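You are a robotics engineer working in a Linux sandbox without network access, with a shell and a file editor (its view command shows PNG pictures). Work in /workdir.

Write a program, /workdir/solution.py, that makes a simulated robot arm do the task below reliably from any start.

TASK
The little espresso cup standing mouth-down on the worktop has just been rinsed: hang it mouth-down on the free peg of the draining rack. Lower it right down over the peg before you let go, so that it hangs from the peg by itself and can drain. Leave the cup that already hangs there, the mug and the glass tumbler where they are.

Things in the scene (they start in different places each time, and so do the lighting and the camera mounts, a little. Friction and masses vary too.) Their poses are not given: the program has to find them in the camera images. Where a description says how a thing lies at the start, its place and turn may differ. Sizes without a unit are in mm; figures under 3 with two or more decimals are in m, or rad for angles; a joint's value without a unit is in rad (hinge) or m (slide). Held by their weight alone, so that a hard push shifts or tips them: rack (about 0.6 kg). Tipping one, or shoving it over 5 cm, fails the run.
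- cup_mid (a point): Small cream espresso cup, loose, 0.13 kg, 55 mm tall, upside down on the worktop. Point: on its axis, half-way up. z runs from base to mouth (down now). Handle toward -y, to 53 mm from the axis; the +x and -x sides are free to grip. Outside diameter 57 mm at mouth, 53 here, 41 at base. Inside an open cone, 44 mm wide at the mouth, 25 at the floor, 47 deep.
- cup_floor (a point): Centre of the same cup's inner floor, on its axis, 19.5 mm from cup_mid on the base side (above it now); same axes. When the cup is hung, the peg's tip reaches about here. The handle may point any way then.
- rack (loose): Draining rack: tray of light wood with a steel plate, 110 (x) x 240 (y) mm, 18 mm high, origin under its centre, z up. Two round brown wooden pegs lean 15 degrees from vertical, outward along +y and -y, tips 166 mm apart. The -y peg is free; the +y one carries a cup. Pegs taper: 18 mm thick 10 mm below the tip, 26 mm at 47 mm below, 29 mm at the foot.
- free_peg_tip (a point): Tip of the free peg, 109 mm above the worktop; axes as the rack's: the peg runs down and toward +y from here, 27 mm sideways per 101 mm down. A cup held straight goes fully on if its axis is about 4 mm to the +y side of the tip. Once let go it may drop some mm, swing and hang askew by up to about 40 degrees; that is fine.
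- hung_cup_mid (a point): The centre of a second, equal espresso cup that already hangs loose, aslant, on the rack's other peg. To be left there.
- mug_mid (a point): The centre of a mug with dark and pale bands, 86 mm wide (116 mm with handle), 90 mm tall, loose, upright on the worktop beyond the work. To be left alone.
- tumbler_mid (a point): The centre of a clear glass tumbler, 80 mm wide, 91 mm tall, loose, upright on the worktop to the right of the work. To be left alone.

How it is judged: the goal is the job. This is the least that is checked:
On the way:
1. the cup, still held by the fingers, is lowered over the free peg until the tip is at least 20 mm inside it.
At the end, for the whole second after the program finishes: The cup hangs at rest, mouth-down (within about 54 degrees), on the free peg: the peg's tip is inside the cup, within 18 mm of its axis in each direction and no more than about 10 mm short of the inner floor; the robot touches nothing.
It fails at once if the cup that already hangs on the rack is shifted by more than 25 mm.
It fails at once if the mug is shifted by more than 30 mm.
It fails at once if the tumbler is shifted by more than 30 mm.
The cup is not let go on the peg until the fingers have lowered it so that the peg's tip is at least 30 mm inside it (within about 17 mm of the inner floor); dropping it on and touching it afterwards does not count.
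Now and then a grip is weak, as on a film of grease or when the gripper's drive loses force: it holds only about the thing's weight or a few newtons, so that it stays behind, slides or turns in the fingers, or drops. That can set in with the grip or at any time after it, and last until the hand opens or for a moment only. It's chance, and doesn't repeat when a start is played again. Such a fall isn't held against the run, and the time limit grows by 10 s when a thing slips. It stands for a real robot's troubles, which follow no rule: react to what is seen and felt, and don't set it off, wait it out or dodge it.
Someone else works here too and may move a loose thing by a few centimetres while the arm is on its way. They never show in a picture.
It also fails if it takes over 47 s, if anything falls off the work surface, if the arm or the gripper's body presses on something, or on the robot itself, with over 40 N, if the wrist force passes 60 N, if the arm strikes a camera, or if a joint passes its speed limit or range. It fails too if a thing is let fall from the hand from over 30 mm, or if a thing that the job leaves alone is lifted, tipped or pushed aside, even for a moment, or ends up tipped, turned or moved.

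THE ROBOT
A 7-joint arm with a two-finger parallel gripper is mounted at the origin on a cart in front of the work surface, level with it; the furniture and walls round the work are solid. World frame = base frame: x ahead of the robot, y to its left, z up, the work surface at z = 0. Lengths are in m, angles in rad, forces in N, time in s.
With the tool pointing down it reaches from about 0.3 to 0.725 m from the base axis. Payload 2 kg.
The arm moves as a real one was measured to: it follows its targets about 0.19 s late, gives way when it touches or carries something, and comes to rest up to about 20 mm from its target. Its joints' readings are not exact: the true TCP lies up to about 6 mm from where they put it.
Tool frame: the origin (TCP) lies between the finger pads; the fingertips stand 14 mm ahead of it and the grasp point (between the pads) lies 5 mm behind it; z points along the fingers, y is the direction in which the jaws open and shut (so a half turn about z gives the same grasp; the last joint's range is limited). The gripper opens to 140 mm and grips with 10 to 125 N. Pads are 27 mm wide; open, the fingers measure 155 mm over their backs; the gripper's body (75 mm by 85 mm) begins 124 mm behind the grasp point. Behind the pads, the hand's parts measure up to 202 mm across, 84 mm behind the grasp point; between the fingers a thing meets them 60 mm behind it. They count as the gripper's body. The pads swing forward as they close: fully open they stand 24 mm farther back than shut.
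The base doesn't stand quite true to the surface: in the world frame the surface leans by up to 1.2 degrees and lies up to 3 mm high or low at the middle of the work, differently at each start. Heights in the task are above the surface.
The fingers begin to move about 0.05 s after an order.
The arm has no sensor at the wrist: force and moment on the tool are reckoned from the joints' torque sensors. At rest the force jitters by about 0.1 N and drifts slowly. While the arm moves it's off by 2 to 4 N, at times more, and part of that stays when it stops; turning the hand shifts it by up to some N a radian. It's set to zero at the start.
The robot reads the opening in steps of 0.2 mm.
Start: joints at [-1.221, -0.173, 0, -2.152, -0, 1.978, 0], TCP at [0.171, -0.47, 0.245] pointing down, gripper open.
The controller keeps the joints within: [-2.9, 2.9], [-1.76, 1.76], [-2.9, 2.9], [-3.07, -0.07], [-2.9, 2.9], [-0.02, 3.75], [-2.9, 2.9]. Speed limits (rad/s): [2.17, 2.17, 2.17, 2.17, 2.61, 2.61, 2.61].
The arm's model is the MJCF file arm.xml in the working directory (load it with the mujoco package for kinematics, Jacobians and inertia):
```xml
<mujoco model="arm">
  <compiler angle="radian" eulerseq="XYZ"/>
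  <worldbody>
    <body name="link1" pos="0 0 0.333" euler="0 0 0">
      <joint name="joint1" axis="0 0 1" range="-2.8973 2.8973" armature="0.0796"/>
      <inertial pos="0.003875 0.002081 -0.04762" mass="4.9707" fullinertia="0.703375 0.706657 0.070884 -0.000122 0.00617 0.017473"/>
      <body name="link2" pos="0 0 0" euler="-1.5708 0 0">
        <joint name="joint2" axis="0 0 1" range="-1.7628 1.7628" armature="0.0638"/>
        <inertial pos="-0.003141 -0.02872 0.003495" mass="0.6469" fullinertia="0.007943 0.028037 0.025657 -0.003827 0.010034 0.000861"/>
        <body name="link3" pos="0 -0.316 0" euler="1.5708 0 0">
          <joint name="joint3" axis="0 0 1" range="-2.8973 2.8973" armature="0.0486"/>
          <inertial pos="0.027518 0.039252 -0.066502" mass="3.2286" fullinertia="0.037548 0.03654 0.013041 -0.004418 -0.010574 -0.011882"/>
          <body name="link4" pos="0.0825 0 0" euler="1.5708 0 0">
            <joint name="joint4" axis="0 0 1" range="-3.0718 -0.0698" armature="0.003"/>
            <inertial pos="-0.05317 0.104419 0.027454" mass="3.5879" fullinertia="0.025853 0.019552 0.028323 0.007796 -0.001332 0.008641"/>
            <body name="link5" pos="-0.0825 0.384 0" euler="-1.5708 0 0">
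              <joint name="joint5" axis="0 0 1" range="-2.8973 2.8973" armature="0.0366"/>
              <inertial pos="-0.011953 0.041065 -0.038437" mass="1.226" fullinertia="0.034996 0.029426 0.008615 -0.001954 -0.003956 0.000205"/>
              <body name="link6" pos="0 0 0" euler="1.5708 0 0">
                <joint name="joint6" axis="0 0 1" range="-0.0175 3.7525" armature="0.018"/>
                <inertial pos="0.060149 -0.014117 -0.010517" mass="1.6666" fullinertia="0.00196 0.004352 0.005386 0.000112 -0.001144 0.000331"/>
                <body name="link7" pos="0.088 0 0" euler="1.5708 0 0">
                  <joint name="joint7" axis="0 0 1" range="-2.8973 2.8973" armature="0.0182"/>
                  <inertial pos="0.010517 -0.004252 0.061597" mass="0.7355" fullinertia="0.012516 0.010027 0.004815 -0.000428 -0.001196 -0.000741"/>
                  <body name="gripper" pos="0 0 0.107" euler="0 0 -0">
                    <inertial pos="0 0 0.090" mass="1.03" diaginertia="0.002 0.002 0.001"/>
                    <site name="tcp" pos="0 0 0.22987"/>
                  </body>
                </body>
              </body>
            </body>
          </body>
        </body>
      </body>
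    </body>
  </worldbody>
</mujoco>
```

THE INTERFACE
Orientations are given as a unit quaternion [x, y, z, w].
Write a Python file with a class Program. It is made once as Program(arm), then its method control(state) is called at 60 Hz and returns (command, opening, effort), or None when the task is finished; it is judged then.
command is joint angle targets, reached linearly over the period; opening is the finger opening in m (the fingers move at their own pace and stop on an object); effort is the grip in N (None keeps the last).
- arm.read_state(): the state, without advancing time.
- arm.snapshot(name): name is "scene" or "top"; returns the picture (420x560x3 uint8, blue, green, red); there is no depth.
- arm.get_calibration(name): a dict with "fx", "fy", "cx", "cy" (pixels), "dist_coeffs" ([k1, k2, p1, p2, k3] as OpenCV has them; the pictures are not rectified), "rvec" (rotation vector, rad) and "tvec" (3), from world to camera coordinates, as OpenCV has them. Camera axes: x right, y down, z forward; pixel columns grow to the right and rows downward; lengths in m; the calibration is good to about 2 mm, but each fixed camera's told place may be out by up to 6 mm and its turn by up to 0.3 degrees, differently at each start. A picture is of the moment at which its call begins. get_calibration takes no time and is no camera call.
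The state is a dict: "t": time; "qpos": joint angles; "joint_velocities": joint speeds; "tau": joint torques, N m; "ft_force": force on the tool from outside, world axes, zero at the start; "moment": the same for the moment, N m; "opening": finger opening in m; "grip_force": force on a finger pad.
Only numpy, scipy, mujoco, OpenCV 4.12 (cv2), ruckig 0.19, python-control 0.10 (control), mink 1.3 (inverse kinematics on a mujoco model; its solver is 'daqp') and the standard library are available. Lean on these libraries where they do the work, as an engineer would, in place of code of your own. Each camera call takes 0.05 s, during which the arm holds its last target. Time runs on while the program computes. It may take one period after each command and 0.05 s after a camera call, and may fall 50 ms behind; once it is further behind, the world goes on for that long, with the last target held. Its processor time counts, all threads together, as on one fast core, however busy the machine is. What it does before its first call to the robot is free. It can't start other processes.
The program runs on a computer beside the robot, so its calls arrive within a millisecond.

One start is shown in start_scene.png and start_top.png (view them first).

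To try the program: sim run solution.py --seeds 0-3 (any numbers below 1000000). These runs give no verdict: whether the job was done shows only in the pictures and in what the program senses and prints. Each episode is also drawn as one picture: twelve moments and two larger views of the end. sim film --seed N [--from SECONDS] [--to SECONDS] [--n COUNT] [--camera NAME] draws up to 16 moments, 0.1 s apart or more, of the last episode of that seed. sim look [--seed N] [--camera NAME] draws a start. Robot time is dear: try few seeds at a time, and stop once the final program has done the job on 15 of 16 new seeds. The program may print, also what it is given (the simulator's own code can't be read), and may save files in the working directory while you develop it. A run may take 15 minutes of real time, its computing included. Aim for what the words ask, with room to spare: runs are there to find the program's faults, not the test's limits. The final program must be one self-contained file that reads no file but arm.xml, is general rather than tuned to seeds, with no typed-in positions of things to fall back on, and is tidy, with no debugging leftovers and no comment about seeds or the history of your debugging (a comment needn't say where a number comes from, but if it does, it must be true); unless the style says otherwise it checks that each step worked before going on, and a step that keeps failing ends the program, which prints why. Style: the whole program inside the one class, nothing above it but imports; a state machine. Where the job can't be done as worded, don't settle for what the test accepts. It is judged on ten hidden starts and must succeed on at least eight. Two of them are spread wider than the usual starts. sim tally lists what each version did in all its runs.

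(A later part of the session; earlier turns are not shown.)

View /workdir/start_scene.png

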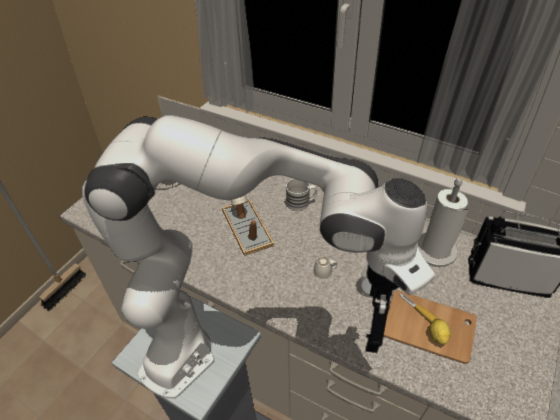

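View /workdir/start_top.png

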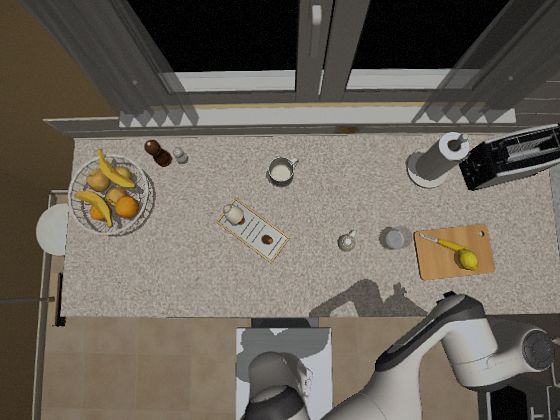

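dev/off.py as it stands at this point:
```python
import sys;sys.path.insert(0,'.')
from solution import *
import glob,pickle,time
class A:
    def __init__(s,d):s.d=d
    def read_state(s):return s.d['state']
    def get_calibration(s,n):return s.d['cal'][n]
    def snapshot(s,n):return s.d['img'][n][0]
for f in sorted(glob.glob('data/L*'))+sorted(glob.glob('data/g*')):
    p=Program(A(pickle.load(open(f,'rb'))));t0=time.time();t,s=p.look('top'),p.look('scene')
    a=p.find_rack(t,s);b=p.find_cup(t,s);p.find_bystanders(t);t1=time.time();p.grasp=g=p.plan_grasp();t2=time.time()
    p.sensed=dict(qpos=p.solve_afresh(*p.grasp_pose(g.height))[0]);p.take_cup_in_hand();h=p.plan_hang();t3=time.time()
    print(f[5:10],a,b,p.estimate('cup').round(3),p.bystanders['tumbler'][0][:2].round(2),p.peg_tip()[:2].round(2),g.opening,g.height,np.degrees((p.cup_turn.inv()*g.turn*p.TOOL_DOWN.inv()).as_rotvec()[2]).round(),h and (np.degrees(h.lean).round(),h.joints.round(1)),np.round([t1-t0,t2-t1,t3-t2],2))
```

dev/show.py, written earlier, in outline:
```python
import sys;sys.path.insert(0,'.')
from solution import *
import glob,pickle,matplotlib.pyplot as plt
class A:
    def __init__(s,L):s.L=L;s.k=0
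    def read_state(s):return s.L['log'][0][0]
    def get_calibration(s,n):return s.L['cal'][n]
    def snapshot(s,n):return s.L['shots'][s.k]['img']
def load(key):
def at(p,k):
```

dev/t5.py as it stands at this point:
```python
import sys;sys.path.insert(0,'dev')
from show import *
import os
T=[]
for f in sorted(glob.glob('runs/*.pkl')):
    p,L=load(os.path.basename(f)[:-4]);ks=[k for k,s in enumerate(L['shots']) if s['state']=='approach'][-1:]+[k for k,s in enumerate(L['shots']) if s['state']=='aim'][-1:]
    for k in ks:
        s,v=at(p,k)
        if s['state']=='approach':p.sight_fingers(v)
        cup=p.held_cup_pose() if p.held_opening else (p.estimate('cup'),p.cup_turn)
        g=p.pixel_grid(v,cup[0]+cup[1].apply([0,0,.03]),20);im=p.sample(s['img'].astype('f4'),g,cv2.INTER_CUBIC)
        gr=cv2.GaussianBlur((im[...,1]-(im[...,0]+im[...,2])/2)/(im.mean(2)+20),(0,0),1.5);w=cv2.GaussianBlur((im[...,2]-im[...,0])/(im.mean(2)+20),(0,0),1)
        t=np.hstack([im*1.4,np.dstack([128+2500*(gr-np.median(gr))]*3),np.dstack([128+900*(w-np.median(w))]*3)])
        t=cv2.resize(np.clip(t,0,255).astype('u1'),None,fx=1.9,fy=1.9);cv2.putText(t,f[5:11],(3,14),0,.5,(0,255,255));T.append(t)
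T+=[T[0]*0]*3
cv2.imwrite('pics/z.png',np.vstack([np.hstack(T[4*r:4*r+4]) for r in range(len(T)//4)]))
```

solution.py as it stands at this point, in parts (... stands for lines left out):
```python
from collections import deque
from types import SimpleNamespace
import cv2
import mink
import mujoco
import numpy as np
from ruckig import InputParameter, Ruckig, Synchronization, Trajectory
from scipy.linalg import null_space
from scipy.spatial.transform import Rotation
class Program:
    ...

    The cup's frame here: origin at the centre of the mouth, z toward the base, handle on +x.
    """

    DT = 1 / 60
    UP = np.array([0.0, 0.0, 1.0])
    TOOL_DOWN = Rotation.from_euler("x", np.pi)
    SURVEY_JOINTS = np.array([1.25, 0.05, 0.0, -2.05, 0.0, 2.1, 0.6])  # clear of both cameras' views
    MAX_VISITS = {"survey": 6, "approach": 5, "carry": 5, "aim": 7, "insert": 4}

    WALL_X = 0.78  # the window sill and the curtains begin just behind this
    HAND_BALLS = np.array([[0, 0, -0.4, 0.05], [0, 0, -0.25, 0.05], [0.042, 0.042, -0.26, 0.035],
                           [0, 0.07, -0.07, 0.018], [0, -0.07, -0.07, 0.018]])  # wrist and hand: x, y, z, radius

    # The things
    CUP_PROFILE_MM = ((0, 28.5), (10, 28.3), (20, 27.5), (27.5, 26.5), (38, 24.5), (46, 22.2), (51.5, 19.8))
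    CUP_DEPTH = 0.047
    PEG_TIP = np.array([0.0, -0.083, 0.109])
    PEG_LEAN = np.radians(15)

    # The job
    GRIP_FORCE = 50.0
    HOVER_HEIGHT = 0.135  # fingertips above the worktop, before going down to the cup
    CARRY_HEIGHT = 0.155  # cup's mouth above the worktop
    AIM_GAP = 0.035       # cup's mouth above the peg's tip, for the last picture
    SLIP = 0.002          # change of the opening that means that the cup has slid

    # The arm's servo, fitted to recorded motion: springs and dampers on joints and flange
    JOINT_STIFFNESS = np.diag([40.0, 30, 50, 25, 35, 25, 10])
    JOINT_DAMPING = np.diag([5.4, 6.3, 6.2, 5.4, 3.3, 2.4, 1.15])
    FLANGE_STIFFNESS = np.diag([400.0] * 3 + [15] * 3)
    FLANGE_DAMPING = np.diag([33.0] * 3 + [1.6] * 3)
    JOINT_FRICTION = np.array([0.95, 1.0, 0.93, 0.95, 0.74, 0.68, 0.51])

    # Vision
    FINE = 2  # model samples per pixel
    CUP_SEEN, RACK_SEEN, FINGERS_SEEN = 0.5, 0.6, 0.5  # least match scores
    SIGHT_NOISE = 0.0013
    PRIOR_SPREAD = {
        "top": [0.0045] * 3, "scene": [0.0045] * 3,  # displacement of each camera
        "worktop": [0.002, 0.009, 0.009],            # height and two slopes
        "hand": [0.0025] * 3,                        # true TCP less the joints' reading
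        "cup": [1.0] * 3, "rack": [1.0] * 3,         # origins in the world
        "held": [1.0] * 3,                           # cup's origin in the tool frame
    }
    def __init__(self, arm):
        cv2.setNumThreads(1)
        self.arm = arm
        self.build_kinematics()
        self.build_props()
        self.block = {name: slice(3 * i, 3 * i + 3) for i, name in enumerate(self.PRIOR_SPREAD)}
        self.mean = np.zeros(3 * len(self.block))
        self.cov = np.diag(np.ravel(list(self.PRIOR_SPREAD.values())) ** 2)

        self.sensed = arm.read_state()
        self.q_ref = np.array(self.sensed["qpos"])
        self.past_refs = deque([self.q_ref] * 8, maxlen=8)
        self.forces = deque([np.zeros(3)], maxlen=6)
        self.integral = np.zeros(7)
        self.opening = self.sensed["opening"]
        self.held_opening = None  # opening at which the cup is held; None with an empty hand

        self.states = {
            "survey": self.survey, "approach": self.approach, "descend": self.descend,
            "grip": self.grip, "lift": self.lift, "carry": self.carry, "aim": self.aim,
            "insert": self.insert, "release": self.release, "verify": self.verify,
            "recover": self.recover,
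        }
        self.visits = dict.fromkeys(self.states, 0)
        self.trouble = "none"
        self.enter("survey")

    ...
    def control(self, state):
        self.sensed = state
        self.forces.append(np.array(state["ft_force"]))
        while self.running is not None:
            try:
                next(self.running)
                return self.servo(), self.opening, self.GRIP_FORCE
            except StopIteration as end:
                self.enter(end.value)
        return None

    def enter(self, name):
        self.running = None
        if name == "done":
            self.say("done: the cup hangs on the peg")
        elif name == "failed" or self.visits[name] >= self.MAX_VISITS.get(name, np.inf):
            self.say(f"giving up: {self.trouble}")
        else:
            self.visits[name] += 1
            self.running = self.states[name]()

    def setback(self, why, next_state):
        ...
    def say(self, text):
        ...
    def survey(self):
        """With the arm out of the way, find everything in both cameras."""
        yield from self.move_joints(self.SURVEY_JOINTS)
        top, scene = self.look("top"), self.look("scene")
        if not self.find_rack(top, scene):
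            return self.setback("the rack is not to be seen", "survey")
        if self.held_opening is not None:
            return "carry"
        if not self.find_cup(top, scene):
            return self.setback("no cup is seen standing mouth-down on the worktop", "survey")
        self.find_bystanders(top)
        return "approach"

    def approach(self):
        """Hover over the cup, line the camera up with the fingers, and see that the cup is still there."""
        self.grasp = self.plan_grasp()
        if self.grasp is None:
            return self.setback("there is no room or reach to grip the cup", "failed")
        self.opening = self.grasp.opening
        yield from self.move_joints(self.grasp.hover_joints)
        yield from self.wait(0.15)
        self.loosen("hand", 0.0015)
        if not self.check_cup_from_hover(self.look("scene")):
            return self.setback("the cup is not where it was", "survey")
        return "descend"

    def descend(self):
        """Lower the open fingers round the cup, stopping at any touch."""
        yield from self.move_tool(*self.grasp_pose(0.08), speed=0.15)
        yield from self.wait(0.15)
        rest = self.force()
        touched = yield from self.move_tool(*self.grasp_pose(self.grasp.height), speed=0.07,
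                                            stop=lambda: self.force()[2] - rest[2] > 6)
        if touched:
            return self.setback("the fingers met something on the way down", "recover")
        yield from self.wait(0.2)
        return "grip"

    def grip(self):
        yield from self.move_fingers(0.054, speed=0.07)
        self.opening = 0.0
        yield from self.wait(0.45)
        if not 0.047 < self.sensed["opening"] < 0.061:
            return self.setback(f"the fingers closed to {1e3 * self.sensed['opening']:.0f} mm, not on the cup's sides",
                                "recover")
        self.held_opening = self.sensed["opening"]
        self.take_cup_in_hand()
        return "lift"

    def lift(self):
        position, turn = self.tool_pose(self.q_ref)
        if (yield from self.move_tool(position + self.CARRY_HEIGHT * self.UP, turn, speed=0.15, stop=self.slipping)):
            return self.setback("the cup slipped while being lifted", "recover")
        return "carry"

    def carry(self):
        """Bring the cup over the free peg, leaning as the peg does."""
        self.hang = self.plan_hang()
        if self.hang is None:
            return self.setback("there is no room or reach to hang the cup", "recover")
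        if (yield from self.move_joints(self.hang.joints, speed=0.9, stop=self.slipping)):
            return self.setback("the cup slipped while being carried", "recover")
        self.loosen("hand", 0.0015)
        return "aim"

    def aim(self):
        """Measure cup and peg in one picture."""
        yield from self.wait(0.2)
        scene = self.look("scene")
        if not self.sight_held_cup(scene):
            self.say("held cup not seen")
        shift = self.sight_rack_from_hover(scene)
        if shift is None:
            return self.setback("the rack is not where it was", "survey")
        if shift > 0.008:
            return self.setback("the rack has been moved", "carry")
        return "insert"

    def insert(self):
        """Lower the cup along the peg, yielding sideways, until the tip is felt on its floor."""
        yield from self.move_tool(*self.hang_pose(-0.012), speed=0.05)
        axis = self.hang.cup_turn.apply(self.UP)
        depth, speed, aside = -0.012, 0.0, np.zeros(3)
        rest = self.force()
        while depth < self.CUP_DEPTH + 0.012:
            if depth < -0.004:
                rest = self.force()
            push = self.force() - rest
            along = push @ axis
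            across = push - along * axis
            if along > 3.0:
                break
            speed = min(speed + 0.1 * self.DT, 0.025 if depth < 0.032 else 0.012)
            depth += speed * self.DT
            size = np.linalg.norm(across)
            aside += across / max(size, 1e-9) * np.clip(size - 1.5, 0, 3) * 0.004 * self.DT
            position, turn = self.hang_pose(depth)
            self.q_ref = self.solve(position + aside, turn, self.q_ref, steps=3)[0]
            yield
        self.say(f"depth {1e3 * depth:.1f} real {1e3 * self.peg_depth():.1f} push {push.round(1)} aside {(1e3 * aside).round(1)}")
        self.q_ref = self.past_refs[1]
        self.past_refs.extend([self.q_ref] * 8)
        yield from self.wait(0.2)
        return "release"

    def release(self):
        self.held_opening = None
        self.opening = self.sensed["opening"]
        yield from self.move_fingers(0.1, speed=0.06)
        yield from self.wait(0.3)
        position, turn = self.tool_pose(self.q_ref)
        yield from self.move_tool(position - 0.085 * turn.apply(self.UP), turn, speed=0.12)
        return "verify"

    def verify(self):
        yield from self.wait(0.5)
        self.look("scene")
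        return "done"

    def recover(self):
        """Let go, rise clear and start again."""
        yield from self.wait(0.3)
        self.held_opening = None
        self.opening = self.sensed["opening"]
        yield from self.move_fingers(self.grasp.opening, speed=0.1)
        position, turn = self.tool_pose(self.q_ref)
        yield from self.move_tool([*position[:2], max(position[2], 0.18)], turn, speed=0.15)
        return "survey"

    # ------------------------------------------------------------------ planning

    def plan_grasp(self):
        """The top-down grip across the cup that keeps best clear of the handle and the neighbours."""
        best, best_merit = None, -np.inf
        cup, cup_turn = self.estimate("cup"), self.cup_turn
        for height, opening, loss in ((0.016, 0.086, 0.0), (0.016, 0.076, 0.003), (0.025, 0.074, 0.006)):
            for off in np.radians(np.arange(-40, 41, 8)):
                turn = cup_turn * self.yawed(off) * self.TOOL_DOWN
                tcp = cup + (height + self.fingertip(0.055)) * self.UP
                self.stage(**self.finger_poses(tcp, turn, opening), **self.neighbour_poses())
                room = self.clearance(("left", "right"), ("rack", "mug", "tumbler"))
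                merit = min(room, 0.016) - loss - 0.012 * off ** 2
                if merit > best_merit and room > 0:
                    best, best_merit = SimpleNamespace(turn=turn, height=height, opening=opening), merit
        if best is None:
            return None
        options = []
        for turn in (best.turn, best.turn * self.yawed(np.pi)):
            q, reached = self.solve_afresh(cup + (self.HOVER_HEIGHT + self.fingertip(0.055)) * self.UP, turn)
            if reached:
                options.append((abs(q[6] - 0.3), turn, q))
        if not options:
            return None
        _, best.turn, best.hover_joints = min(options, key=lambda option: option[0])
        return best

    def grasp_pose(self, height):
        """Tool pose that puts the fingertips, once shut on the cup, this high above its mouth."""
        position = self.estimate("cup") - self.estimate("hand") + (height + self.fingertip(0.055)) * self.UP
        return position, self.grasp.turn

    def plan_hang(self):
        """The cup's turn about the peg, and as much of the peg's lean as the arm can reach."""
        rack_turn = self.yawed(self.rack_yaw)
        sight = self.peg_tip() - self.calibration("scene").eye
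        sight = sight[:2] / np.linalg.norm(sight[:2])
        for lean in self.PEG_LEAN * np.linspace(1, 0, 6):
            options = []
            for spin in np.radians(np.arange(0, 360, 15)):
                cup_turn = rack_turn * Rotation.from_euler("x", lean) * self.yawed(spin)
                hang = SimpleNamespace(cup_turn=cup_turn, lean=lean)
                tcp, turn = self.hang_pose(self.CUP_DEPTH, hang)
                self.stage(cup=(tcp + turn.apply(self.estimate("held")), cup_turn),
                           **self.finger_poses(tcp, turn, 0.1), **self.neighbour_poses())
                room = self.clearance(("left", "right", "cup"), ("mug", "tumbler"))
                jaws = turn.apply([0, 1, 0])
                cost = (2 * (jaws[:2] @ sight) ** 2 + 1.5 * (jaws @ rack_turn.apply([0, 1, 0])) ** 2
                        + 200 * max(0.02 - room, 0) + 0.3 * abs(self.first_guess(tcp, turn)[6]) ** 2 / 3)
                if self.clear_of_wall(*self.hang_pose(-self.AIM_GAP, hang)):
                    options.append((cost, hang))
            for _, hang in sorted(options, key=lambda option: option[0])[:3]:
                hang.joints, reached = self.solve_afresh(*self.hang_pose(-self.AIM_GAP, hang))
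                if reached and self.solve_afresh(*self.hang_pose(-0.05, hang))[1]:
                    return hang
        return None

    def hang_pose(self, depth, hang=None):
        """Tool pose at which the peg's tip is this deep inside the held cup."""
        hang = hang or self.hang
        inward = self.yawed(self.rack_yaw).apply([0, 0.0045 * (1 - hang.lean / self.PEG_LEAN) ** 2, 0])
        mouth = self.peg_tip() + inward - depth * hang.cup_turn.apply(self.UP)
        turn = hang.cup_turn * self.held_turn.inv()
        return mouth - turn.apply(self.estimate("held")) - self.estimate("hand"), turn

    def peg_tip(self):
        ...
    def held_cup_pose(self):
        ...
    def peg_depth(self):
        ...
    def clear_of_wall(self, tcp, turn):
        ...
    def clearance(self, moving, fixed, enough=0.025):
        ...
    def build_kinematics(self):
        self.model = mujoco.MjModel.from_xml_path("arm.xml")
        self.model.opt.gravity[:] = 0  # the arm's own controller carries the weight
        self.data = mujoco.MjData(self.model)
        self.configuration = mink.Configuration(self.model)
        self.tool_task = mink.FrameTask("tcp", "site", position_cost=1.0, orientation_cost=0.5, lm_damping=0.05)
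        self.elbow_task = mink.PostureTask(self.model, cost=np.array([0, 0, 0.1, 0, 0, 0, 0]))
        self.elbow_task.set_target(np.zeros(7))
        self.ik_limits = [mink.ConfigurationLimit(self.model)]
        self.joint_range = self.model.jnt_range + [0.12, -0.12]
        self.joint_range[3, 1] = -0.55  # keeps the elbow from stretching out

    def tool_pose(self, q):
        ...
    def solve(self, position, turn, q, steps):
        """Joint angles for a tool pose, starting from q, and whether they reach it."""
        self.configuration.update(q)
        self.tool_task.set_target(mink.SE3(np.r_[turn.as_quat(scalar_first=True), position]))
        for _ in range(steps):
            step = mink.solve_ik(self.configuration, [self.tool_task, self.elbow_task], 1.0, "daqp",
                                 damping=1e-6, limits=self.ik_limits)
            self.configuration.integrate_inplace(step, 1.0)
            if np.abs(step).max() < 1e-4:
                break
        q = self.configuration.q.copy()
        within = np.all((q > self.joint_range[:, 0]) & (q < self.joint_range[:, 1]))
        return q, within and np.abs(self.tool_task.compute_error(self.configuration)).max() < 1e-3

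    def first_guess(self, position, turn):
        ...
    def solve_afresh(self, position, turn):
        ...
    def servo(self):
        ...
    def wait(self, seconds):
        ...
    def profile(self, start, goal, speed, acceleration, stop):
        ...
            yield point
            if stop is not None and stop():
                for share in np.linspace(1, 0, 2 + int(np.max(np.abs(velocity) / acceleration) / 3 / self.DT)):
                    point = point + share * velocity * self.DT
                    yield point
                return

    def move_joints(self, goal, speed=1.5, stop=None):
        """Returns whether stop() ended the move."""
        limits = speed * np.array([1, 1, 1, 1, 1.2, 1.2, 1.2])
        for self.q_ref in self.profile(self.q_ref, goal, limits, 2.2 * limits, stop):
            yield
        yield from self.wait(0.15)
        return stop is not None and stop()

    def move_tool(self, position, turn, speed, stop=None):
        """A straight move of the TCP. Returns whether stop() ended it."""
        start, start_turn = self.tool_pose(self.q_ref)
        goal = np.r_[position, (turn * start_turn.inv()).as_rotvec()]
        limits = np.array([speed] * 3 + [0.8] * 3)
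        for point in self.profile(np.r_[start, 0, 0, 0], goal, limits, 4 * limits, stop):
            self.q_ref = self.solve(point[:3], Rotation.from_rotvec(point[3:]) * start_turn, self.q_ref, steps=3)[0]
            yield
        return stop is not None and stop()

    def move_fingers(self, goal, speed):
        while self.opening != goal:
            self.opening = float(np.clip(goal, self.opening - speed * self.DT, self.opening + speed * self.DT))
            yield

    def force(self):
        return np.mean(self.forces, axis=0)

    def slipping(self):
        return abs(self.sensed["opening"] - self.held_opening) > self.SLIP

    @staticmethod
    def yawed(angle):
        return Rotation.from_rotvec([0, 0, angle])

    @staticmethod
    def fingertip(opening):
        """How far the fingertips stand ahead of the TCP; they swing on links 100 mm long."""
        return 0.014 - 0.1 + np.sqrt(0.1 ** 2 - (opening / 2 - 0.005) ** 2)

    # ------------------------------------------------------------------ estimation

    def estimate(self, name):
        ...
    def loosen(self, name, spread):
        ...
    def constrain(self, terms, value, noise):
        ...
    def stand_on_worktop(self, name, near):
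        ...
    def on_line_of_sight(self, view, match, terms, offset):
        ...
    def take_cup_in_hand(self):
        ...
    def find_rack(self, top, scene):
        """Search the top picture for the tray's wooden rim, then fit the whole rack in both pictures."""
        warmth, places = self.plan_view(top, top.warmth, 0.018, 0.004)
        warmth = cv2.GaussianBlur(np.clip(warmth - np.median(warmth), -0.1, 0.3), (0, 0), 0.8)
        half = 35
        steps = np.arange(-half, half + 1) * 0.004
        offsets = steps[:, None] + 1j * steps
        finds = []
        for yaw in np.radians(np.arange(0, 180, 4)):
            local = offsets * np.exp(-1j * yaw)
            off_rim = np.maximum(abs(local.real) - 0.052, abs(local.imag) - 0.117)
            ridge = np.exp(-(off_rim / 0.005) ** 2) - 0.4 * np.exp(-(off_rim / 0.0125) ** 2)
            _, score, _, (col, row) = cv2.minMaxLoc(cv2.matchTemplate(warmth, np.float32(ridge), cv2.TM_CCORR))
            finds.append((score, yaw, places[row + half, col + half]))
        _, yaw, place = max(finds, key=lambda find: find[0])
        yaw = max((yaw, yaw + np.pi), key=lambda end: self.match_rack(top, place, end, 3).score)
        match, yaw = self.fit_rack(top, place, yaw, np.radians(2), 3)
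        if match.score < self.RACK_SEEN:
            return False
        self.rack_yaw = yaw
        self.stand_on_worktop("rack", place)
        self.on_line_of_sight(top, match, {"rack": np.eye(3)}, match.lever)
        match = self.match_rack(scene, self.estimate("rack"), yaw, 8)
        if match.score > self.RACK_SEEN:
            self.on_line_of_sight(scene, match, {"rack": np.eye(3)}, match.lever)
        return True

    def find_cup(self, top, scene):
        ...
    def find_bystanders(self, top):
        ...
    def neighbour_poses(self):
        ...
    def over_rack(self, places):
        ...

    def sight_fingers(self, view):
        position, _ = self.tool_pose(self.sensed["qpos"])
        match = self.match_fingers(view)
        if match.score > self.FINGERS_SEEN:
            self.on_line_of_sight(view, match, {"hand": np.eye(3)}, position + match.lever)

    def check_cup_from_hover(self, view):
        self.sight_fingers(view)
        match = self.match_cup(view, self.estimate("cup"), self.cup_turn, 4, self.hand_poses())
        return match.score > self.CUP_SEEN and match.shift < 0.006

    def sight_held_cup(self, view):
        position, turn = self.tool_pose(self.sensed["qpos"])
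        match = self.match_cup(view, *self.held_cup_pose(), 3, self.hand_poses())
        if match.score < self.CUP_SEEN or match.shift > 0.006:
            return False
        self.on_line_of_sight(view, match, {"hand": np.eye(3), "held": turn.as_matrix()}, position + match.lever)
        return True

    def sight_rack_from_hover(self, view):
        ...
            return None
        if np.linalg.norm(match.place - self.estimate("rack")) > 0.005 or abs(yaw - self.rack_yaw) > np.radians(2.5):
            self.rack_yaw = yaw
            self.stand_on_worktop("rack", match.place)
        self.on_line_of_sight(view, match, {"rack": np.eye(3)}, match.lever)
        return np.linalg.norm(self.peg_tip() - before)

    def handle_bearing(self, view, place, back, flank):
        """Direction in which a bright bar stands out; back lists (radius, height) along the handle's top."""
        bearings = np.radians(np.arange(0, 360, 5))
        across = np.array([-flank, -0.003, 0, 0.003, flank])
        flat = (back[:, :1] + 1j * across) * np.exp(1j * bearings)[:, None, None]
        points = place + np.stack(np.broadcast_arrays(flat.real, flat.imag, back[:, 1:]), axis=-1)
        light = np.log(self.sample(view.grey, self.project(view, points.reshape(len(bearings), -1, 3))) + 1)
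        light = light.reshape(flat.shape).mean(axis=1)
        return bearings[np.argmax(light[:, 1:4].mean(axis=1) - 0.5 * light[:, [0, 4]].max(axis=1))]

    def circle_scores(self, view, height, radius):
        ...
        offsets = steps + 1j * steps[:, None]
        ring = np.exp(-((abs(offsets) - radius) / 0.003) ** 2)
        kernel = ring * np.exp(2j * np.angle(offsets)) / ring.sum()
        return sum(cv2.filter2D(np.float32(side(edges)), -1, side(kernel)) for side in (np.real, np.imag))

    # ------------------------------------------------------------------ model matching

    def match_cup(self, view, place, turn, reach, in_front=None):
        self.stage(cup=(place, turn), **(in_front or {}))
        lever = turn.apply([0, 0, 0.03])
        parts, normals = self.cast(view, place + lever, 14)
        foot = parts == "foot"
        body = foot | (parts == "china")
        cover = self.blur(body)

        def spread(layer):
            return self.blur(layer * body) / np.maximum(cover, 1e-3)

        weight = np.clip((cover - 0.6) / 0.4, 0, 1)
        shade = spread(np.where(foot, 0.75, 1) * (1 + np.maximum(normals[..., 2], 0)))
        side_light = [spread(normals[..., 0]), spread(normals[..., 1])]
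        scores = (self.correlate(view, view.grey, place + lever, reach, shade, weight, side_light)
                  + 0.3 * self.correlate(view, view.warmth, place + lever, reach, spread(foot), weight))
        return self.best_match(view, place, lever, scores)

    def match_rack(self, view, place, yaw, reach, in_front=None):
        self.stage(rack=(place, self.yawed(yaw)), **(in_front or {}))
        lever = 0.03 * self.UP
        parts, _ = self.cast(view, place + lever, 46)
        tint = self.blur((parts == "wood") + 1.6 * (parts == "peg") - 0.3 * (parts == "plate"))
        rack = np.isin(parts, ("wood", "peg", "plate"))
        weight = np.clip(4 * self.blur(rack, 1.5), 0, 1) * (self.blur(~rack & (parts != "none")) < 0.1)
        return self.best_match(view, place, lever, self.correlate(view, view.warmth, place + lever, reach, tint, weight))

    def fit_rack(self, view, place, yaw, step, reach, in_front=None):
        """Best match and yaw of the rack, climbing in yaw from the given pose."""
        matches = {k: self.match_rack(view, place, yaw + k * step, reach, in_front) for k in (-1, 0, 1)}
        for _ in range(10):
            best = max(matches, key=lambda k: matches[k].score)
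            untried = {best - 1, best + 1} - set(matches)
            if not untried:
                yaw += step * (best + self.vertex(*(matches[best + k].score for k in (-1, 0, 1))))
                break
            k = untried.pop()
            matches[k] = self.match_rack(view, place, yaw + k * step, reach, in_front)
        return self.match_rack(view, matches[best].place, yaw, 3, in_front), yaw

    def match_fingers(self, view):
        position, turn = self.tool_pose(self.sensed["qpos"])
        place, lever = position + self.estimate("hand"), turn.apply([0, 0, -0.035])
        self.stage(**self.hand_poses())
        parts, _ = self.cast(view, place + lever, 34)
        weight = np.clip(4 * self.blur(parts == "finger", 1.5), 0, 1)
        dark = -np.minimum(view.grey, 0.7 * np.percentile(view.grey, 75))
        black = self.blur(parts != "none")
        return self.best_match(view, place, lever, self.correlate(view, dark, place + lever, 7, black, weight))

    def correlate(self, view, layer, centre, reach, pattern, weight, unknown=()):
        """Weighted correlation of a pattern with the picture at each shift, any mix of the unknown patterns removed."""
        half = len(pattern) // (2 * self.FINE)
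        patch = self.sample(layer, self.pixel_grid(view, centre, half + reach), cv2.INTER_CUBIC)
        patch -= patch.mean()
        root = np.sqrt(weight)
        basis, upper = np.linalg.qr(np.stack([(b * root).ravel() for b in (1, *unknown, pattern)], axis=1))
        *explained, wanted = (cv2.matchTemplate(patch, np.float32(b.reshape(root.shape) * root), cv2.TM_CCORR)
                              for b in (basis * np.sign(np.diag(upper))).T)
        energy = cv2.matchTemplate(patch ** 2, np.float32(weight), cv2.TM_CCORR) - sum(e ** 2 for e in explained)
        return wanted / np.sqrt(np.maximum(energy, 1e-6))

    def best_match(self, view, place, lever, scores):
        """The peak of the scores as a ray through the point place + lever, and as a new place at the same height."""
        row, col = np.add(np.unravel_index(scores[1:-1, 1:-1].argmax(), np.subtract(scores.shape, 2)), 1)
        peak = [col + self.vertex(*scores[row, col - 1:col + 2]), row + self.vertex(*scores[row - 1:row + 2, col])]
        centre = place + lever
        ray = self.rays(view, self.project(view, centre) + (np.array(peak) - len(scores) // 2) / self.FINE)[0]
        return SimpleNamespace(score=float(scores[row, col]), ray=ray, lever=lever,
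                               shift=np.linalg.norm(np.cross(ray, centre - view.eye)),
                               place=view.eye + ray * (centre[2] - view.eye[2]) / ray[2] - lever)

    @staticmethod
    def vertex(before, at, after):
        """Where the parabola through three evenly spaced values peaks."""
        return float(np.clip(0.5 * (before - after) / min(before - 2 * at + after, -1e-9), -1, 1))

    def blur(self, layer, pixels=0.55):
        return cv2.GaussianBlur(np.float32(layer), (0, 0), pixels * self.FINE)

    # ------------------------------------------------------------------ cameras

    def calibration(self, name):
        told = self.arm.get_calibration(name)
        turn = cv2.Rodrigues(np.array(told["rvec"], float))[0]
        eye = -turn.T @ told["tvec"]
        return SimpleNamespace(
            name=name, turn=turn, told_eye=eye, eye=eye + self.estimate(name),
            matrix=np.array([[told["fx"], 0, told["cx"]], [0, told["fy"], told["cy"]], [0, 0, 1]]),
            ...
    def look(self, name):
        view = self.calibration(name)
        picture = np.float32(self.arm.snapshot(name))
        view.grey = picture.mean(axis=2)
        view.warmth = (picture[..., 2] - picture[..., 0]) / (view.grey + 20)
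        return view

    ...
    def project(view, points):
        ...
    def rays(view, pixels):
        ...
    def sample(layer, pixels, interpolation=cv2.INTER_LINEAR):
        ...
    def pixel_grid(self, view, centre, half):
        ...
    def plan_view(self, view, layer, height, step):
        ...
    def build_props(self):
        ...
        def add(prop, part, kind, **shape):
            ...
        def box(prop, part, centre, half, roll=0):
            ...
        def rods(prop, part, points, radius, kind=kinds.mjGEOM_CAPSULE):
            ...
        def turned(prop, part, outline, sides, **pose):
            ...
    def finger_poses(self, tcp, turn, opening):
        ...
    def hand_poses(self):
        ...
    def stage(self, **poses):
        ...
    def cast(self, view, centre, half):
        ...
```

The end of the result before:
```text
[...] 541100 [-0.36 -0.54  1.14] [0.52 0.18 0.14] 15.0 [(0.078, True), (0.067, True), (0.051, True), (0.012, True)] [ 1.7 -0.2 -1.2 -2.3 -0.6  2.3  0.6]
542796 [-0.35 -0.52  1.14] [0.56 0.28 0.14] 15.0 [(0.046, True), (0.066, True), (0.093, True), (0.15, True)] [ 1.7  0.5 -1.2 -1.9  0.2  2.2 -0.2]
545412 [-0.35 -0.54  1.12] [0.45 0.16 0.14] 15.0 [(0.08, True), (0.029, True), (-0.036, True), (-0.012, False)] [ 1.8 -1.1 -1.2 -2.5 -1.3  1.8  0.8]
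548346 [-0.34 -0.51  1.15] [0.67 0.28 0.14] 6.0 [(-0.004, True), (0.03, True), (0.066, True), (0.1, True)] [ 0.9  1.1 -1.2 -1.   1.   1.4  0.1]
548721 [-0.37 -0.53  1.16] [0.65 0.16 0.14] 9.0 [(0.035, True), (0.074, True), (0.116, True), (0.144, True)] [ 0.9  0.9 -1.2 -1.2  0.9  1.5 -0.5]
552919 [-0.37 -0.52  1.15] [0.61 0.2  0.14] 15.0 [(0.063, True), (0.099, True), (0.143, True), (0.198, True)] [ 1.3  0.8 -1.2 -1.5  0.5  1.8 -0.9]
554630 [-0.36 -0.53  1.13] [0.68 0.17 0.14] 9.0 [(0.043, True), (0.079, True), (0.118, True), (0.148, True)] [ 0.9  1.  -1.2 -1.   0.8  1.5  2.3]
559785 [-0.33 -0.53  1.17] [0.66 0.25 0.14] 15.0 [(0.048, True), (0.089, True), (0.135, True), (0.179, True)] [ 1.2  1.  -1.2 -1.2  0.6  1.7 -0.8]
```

```bash
cd /workdir; python - <<'E'
s=open('solution.py').read()
def between(a,b,new):
    global s
    i=s.index(a);j=s.index(b,i);s=s[:i]+new+s[j:]
def rep(a,b):
    global s
    assert s.count(a)==1,(a,s.count(a));s=s.replace(a,b)
rep("[1.25, 0.05, 0.0, -2.05, 0.0, 2.1, 0.6]","[1.25, -0.05, 0.0, -1.95, 0.0, 1.9, 0.6]")
rep('''{"survey": 6, "approach": 5, "carry": 5, "aim": 7, "insert": 4}''','''{"survey": 7, "approach": 6, "grip": 4, "carry": 6, "aim": 7, "insert": 5, "regrip": 3}''')
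between("    HOVER_HEIGHT","    # The arm's servo",'''    HOVER_HEIGHT = 0.145   # fingertips above the worktop, before going down to the cup
    CARRY_HEIGHT = 0.165   # cup's mouth above the worktop
    AIM_GAP = 0.042        # cup's mouth above the peg's tip, for the last picture
    FULLY_ON = 0.039       # least depth of the tip in the cup at which a touch is the cup's floor
    RELEASE_OPENING = 0.092
    SLIP = 0.0015          # change of the opening that means that the cup has slid
    LOST = 0.034           # narrower than any part of the cup's body

''')
rep("= 0.5, 0.6, 0.5  #","= 0.42, 0.6, 0.55  #")
between("        self.states = {","        self.visits",'''        self.rack_yaw = None
        self.lowered = False      # whether the fingers have brought the cup right down over the peg

        self.states = {state.__name__: state for state in (
            self.survey, self.approach, self.descend, self.grip, self.lift, self.carry, self.aim, self.insert,
            self.release, self.verify, self.put_back, self.let_go, self.regrip)}
''')
rep("None with an empty hand\n\n","None with an empty hand\n")
between("    def approach(self)","    # ------------------------------------------------------------------ planning",'''    def approach(self):
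        """Hover over the cup, line the camera up with the fingers, and see that the cup is still there."""
        self.grasp = self.plan_grasp()
        if self.grasp is None:
            return self.setback("there is no room or reach to grip the cup", "failed")
        self.opening = self.grasp.opening
        yield from self.move_joints(self.grasp.hover_joints)
        scene = self.look("scene")
        self.loosen("hand", 0.0015)
        self.sight_fingers(scene)
        match = self.match_cup(scene, self.estimate("cup"), self.cup_turn, 14, self.hand_poses())
        if match.score < self.CUP_SEEN or match.shift > 0.006:
            return self.setback("the cup is not where it was", "survey")
        return "descend"

    def descend(self):
        """After a last look from close by, lower the open fingers round the cup, stopping at any touch."""
        yield from self.move_tool(*self.grasp_pose(0.105), speed=0.15)
        yield from self.wait(0.12)
        match = self.match_cup(self.look("scene"), self.estimate("cup"), self.cup_turn, 14, self.hand_poses())
        if match.score > self.CUP_SEEN + 0.15 and match.shift > 0.008:
            return self.setback("the cup has just been moved", "let_go")
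        rest = self.force()
        if (yield from self.move_tool(*self.grasp_pose(self.grasp.height), speed=0.07,
                                      stop=lambda: self.force()[2] - rest[2] > 6)):
            return self.setback("the fingers met something on the way down", "let_go")
        yield from self.wait(0.2)
        return "grip"

    def grip(self):
        if not (yield from self.close_on_cup()):
            return self.setback("the fingers did not close on the cup's sides", "let_go")
        self.take_cup_in_hand()
        self.pick_joints = self.q_ref
        return "lift"

    def lift(self):
        position, turn = self.tool_pose(self.q_ref)
        if (yield from self.move_tool(position + self.CARRY_HEIGHT * self.UP, turn, speed=0.18, stop=self.slipping)):
            return self.setback("the cup slipped while being lifted", "put_back")
        return "carry"

    def carry(self):
        """Bring the cup over the free peg, leaning as the peg does."""
        self.hang = self.plan_hang()
        if self.hang is None:
            self.setback("there is no room or reach to hang the cup", "put_back")
            return "put_back"
        if (yield from self.move_joints(self.hang.joints, speed=1.0, straight=True, stop=self.slipping)):
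            return self.setback("the cup slipped while being carried", "put_back")
        self.loosen("hand", 0.002)
        return "aim"

    def aim(self):
        """Measure cup and peg in one picture."""
        yield from self.wait(0.1)
        scene = self.look("scene")
        if self.slipping():
            return self.setback("the cup slipped above the peg", "put_back")
        if not self.sight_held_cup(scene):
            return self.setback("the cup is not seen in the hand as it was gripped", "put_back")
        shift = self.sight_rack_from_hover(scene)
        if shift is None:
            return self.setback("the rack is not where it was", "survey")
        if shift > 0.008:
            return self.setback("the rack has been moved", "carry")
        return "insert"

    def insert(self):
        """Lower the cup along the peg, yielding sideways, until the tip is felt on its floor."""
        axis = self.hang.cup_turn.apply(self.UP)
        depth, speed, aside, rest, touched = -self.AIM_GAP + 0.015, 0.0, np.zeros(3), self.force(), False
        yield from self.move_tool(*self.hang_pose(depth), speed=0.06)
        while depth < self.CUP_DEPTH + 0.012 and not touched and self.sensed["opening"] > self.LOST:
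            if depth < -0.008 and not self.slipping():
                rest = self.force()
            along = (self.force() - rest) @ axis
            across = self.force() - rest - along * axis
            touched = along > 3.5
            size = np.linalg.norm(across)
            aside += across / max(size, 1e-9) * np.clip(size - 1.5, 0, 3) * 0.005 * self.DT
            wanted = 0.012 if depth > 0.034 or along > 2 or size > 2.5 else 0.03
            speed += np.clip(wanted - speed, -0.15 * self.DT, 0.15 * self.DT)
            depth += speed * self.DT
            position, turn = self.hang_pose(depth)
            self.q_ref = self.solve(position + aside, turn, self.q_ref, steps=3)[0]
            yield
        yield from self.hold_still()

        reached = self.peg_depth() + self.slide()
        self.say(f"depth {1e3 * reached:.1f} slide {1e3 * self.slide():.1f} across {across.round(1)} aside {(1e3 * aside).round(1)}")
        if self.sensed["opening"] < self.LOST:
            return self.setback("the cup dropped from the fingers over the peg", "release")
        if self.slipping():
            self.lowered = self.peg_depth() > self.FULLY_ON - 0.004
            return self.setback("the cup slid in the fingers over the peg", "release")
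        if touched and reached > self.FULLY_ON:
            self.lowered = True
            return "release"
        position, turn = self.hang_pose(-self.AIM_GAP)
        yield from self.move_tool(position + aside, turn, speed=0.08)
        if not touched:
            return self.setback("the peg was not felt in the cup", "survey")
        if reached > 0.01:  # the peg was inside and rubbed on the wall: it lies the way the cup was pushed
            self.mean[self.block["rack"]] += aside + 0.002 * across / max(size, 1.0)
            return self.setback(f"the cup stuck {1e3 * reached:.0f} mm down the peg", "insert")
        self.loosen("hand", 0.003)
        return self.setback("the cup's rim met the peg", "aim")

    def release(self):
        """Open slowly and draw back along the fingers."""
        yield from self.open_fingers(self.RELEASE_OPENING)
        yield from self.wait(0.3)
        position, turn = self.tool_pose(self.q_ref)
        back = np.clip(self.peg_depth() + self.AIM_GAP, 0, 0.1)
        yield from self.move_tool(position - back * turn.apply(self.UP), turn, speed=0.12)
        return "verify"

    def verify(self):
        yield from self.wait(0.5)
        if not self.cup_on_peg(self.look("scene")):
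            self.lowered = False
            return self.setback("the cup is not on the peg", "let_go")
        if not self.lowered:
            return self.setback("the cup fell onto the peg instead of being lowered", "regrip")
        return "done"

    def regrip(self):
        """Take the cup that has fallen onto the peg, and lift it off to hang it properly."""
        yield from self.move_tool(*self.hang_pose(-0.02), speed=0.08)
        rest = self.force()
        touched = yield from self.move_tool(*self.hang_pose(self.CUP_DEPTH), speed=0.05,
                                            stop=lambda: self.force()[2] - rest[2] > 4)
        yield from self.wait(0.2)
        if touched or not (yield from self.close_on_cup()):
            return self.setback("the cup could not be gripped on the peg", "release")
        yield from self.move_tool(*self.hang_pose(-self.AIM_GAP + 0.015), speed=0.06, stop=self.slipping)
        return "insert"

    def put_back(self):
        """Stand the cup, if it is still in the hand, where it came from, for a fresh grip."""
        yield from self.wait(0.15)
        position, turn = self.tool_pose(self.pick_joints)

        def lost():
            return self.sensed["opening"] < self.LOST

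        if not lost() and np.linalg.norm((self.tool_pose(self.q_ref)[0] - position)[:2]) > 0.01:
            above = self.solve(position + (self.CARRY_HEIGHT + self.slide()) * self.UP, turn, self.pick_joints, 25)[0]
            yield from self.move_tool(self.tool_pose(self.q_ref)[0] + self.slide() * self.UP,
                                      self.tool_pose(self.q_ref)[1], speed=0.15, stop=lost)
            yield from self.move_joints(above, speed=1.0, straight=True, stop=lost)
        if not lost() and self.tool_pose(self.q_ref)[0][2] > position[2] + 0.06:
            yield from self.move_tool(position + 0.055 * self.UP, turn, speed=0.18, stop=lost)
        if not lost():
            yield from self.wait(0.15)
            rest = self.force()
            yield from self.move_tool(position, turn, speed=0.035, stop=lambda: lost() or self.force()[2] - rest[2] > 4)
            yield from self.hold_still()
        elif np.linalg.norm((self.held_cup_pose()[0] - self.peg_tip())[:2]) < 0.04:
            return "release"
        return "let_go"

    def let_go(self):
        """Open, rise clear and start again."""
        yield from self.open_fingers(self.grasp.opening)
        position, turn = self.tool_pose(self.q_ref)
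        yield from self.move_tool([*position[:2], max(position[2], 0.17)], turn, speed=0.18)
        return "survey"

''')
rep('''            self.setback("there is no room or reach to hang the cup", "put_back")
            return "put_back"
''','''            return self.setback("there is no room or reach to hang the cup", "put_back")
''')
rep('''        yield from self.move_joints(self.SURVEY_JOINTS)
''','''        if self.held_opening is None:
            yield from self.move_joints(self.SURVEY_JOINTS)
        elif (yield from self.move_joints(self.SURVEY_JOINTS, speed=1.0, stop=self.slipping)):
            return self.setback("the cup slipped while being carried", "put_back")
''')
rep("self.finger_poses(tcp, turn, 0.1)","self.finger_poses(tcp, turn, self.RELEASE_OPENING)")
between("                hang.joints, reached =","    def hang_pose",'''                hang.joints = self.posture_in_view(*self.hang_pose(-self.AIM_GAP, hang), eye)
                if hang.joints is not None:
                    return hang
        return None

    def posture_in_view(self, position, turn, eye):
        """Joint angles for a tool pose with the elbow swung out of a camera's line of sight, or None."""
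        q, reached = self.solve_afresh(position, turn)
        sight = (position - eye) / np.linalg.norm(position - eye)
        best, best_gap = None, 0.0
        for swing in (0, -0.25, -0.5, -0.75):
            q, reached = self.solve(position, turn, np.r_[q[:2], swing, q[3:]], steps=25)
            self.tool_pose(q)
            shoulder, elbow, wrist = (self.data.body(name).xpos for name in ("link2", "link4", "link5"))
            limb = np.r_[np.linspace(shoulder, elbow, 6), np.linspace(elbow, wrist, 6)]
            gap = min(np.linalg.norm(np.cross(limb - eye, sight), axis=1).min(), 0.18)
            if reached and gap > best_gap + 0.005:
                best, best_gap = q, gap
        return best

''')
rep('''        sight = self.peg_tip() - self.calibration("scene").eye
        sight = sight[:2] / np.linalg.norm(sight[:2])
''','''        eye = self.calibration("scene").eye
        sight = (self.peg_tip() - eye)[:2]
        sight /= np.linalg.norm(sight)
''')
rep("        self.elbow_task.set_target(np.zeros(7))\n","")
rep('''        self.configuration.update(q)
''','''        self.configuration.update(q)
        self.elbow_task.set_target(q)
''')
rep("starting from q, and whether","starting from q and keeping its third joint, and whether")
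between("    def move_joints","    def move_tool",'''    def move_joints(self, goal, speed=1.5, straight=False, stop=None):
        """A move in joint space, bent if asked so that the TCP goes straight. Returns whether stop() ended it."""
        start, limits = self.q_ref, speed * np.array([1, 1, 1, 1, 1.2, 1.2, 1.5])
        first, last = self.tool_pose(start)[0], self.tool_pose(goal)[0]
        for q in self.profile(start, goal, limits, 2.2 * limits, stop):
            if straight:
                share = np.linalg.norm(q - start) / max(np.linalg.norm(goal - start), 1e-9)
                q = self.solve(first + share * (last - first), self.tool_pose(q)[1], q, steps=6)[0]
            self.q_ref = q
            yield
        yield from self.wait(0.2)
        return stop is not None and stop()

''')
between("    def force(self)","    @staticmethod\n    def yawed",'''    def close_on_cup(self):
        """Returns whether the fingers have stopped at the cup's width."""
        yield from self.move_fingers(0.046, speed=0.08)
        self.opening = 0.0
        yield from self.wait(0.3)
        if 0.046 < self.sensed["opening"] < 0.059:
            self.held_opening = self.sensed["opening"]
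        return self.held_opening is not None

    def open_fingers(self, goal):
        self.held_opening = None
        self.opening = self.sensed["opening"]
        yield from self.move_fingers(goal, speed=0.07 if self.opening > self.LOST else 0.25)

    def hold_still(self):
        """Stop where the arm is, and so stop pressing."""
        self.q_ref = (self.past_refs[0] + self.sensed["qpos"]) / 2
        self.past_refs.extend([self.q_ref] * self.past_refs.maxlen)
        yield from self.wait(0.2)

    def force(self):
        return np.mean(self.forces, axis=0)

    def slipping(self):
        return abs(self.sensed["opening"] - self.held_opening) > self.SLIP

    def slide(self):
        """How far the cup has slid down in the fingers, going by how much narrower it is there."""
        heights, radii = np.transpose(self.CUP_PROFILE_MM) / 1e3
        radius = np.interp(self.grasp.height, heights, radii) - (self.held_opening - self.sensed["opening"]) / 2
        return max(np.interp(-radius, -radii, heights) - self.grasp.height, 0)

''')
rep('''        yaw = max((yaw, yaw + np.pi), key=lambda end: self.match_rack(top, place, end, 3).score)
''','''        if self.rack_yaw is None:  # the end with a bare peg fits better
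            yaw = max((yaw, yaw + np.pi), key=lambda end: self.match_rack(top, place, end, 3).score)
        elif np.cos(yaw - self.rack_yaw) < 0:
            yaw += np.pi
''')
between("    def check_cup_from_hover","    def sight_held_cup","")
rep("*self.held_cup_pose(), 3, self.hand_poses())\n        if match.score < self.CUP_SEEN or match.shift > 0.006:","*self.held_cup_pose(), 5, self.hand_poses())\n        if match.score < self.CUP_SEEN or match.shift > 0.009:")
rep('''    def handle_bearing''','''    def cup_on_peg(self, view):
        """Whether the peg's brown top is covered, and by something that looks like the cup hanging there."""
        along_peg = self.yawed(self.rack_yaw) * Rotation.from_euler("x", self.PEG_LEAN)
        top = self.peg_tip() + along_peg.apply(np.linspace(0.005, 0.025, 5)[:, None] * -self.UP)
        if np.median(self.sample(view.warmth, self.project(view, top[None]))) > np.median(view.warmth) + 0.15:
            return False
        scores = []
        for tilt in [0, *0.3 * np.exp(2j * np.pi * np.arange(6) / 6)]:
            turn = Rotation.from_rotvec([np.real(tilt), np.imag(tilt), 0]) * self.hang.cup_turn
            mouth = self.peg_tip() - turn.apply(self.CUP_DEPTH * self.UP)
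            scores.append(self.match_cup(view, mouth, turn, 3, self.hand_poses()).score)
        self.say(f"on peg {np.round(scores, 2)}")
        return max(scores) > self.CUP_SEEN - 0.1

    def handle_bearing''')
between("        parts, normals = self.cast(view, place + lever, 14)","    def match_rack",'''        centre = place + lever
        parts, normals = self.cast(view, centre, 17)
        foot = parts == "foot"
        body = foot | (parts == "china")
        whole = body | (parts == "handle")
        cover = self.blur(body)

        def spread(layer):
            return self.blur(layer * body) / np.maximum(cover, 1e-3)

        def correlation(*pattern):
            return self.correlate(view, centre, reach, *pattern)

        inside = np.clip((cover - 0.6) / 0.4, 0, 1)
        shade = spread(np.where(foot, 0.75, 1) * (1 + np.maximum(normals[..., 2], 0)))
        side_light = [spread(normals[..., 0]), spread(normals[..., 1])]
        scores = (0.2 * correlation(view.grey, shade, inside, side_light)
                  + 0.2 * correlation(view.greenness, self.blur(whole), self.around(whole, parts))
                  + 0.2 * correlation(view.warmth, spread(foot), inside)
                  + 0.4 * correlation(view.warmth, spread(foot), inside * self.around(foot)))
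        return self.best_match(view, place, lever, scores)

''')
rep('''    def match_cup(self, view, place, turn, reach, in_front=None):
''','''    def match_cup(self, view, place, turn, reach, in_front=None):
        """Goes by the shading and, as shadows leave them alone, mostly by the cream glaze and the tan foot ring."""
''')
between('        rack = np.isin(parts','    def fit_rack','''        weight = self.around(np.isin(parts, ("wood", "peg", "plate")), parts)
        return self.best_match(view, place, lever, self.correlate(view, place + lever, reach, view.warmth, tint, weight))

''')
between('        weight = np.clip(4 * self.blur(parts == "finger"','        """Weighted correlation','''        darkness = -np.minimum(view.grey, 0.7 * np.percentile(view.grey, 75))
        scores = self.correlate(view, place + lever, 7, darkness, self.blur(parts != "none"), self.around(parts == "finger"))
        return self.best_match(view, place, lever, scores)

    def around(self, region, parts=None):
        """Weights over a region and its fringe, less whatever other parts show there."""
        weight = np.clip(4.5 * self.blur(region, 1.5), 0, 1)
        return weight if parts is None else weight * (self.blur(~region & (parts != "none")) < 0.1)

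    def correlate(self, view, centre, reach, layer, pattern, weight, unknown=()):
''')
between("        picture = np.float32(self.arm","        return view",'''        blue, green, red = cv2.split(np.float32(self.arm.snapshot(name)))
        view.grey = (blue + green + red) / 3
        view.warmth = (red - blue) / (view.grey + 20)
        view.greenness = cv2.GaussianBlur(np.clip((green - (red + blue) / 2) / (view.grey + 20), -0.06, 0.06), (0, 0), 0.7)
''')
open('solution.py','w').write(s)
s=open('dev/tail.py').read()
between("    def check_cup_from_hover","    def save",'''    def match_cup(s, view, place, turn, reach, *a):
        m=_Base.match_cup(s, view, place, turn, reach, *a)
        if s.name in ('approach','descend','aim'): s.ML.append(f"{s.name} {m.score:.2f}/{1e3*m.shift:.1f}")
        return m
''')
s=s.replace("self.running","s.running")
open('dev/tail.py','w').write(s)
E
OMP_NUM_THREADS=1 python dev/off.py | cut -c1-150 | awk 'NR%3==0 || /False/ || /None/'
cat > dev/t8.py <<'E'
import sys;sys.path.insert(0,'dev')
from show import *
import os
for f in sorted(glob.glob('runs/*.pkl')):
    p,L=load(os.path.basename(f)[:-4])
    for k,s in enumerate(L['shots']):
        if s['state'] in('aim','verify'):
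            s,v=at(p,k);print(f,s['state'],p.cup_on_peg(v))
print(p.tool_pose(p.SURVEY_JOINTS)[0])
E
python dev/t8.py
```

```text
L5315 True True [ 0.462 -0.169 -0.   ] [ 0.44 -0.37] [0.41 0.13] 0.086 0.016 0.0 (np.float64(15.0), array([ 0.2, -0.5,  0. , -2.7,  0.3,  2.3, -0.8]))
L5355 True True [ 0.638 -0.295  0.004] [ 0.48 -0.35] [0.43 0.29] 0.086 0.016 -180.0 (np.float64(15.0), array([ 0.8, -0.1,  0. , -2.3, -0.3,  2.2,  0.5
L5415 True True [ 0.607 -0.301  0.002] [ 0.43 -0.34] [0.55 0.18] 0.086 0.016 180.0 (np.float64(15.0), array([ 0.8,  0.5, -0.8, -1.6,  0.4,  1.7, -0.2]
L5671 True True [ 0.508 -0.129  0.001] [ 0.49 -0.37] [0.57 0.28] 0.086 0.016 -0.0 (np.float64(15.0), array([ 1.2,  0.5, -0.8, -1.6,  0.1,  1.9, -0.6])
g002. True True [ 0.623 -0.216  0.   ] [ 0.44 -0.35] [ 0.63 -0.02] 0.086 0.016 164.0 (np.float64(15.0), array([ 0. ,  0.4, -0.3, -1.5,  0.3,  1.8, -0.
[ 12.3 s] on peg [0.19 0.27 0.21 0.12 0.21 0.29 0.25]
runs/533868.pkl aim False
[ 19.2 s] on peg [0.51 0.54 0.41 0.45 0.41 0.54 0.79]
runs/533868.pkl verify True
runs/534524.pkl aim False
[ 24.0 s] on peg [0.43 0.46 0.36 0.22 0.27 0.44 0.66]
runs/534524.pkl verify True
runs/541100.pkl aim False
[ 18.0 s] on peg [0.42 0.58 0.65 0.44 0.32 0.33 0.34]
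runs/541100.pkl verify True
runs/542796.pkl aim False
[ 18.0 s] on peg [0.54 0.71 0.54 0.48 0.27 0.34 0.54]
runs/542796.pkl verify True
runs/545412.pkl aim False
[ 18.5 s] on peg [0.45 0.47 0.52 0.52 0.27 0.28 0.3 ]
runs/545412.pkl verify True
runs/548346.pkl aim False
[ 22.6 s] on peg [0.52 0.46 0.4  0.43 0.36 0.39 0.46]
runs/548346.pkl verify True
runs/548721.pkl aim False
[ 22.8 s] on peg [0.3  0.27 0.33 0.34 0.2  0.15 0.23]
runs/548721.pkl verify True
runs/552919.pkl aim False
[ 18.4 s] on peg [0.44 0.31 0.27 0.36 0.42 0.7  0.56]
runs/552919.pkl verify True
runs/554630.pkl aim False
[ 20.1 s] on peg [0.81 0.69 0.62 0.69 0.59 0.63 0.67]
runs/554630.pkl verify True
runs/559785.pkl aim False
[ 19.5 s] on peg [0.47 0.41 0.29 0.29 0.41 0.58 0.49]
runs/559785.pkl verify True
[0.17173783 0.51686962 0.26978493]
Traceback (most recent call last):
  File "/workdir/dev/off.py", line 11, in <module>
    a=p.find_rack(t,s);b=p.find_cup(t,s);p.find_bystanders(t);t1=time.time();p.grasp=g=p.plan_grasp();t2=time.time()
                                                                                       ~~~~~~~~~~~~^^
  File "/workdir/solution.py", line 320, in plan_grasp
    cup, cup_turn = self.estimate("cup"), self.cup_turn
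                                          ^^^^^^^^^^^^^
AttributeError: 'Program' object has no attribute 'cup_turn'
```

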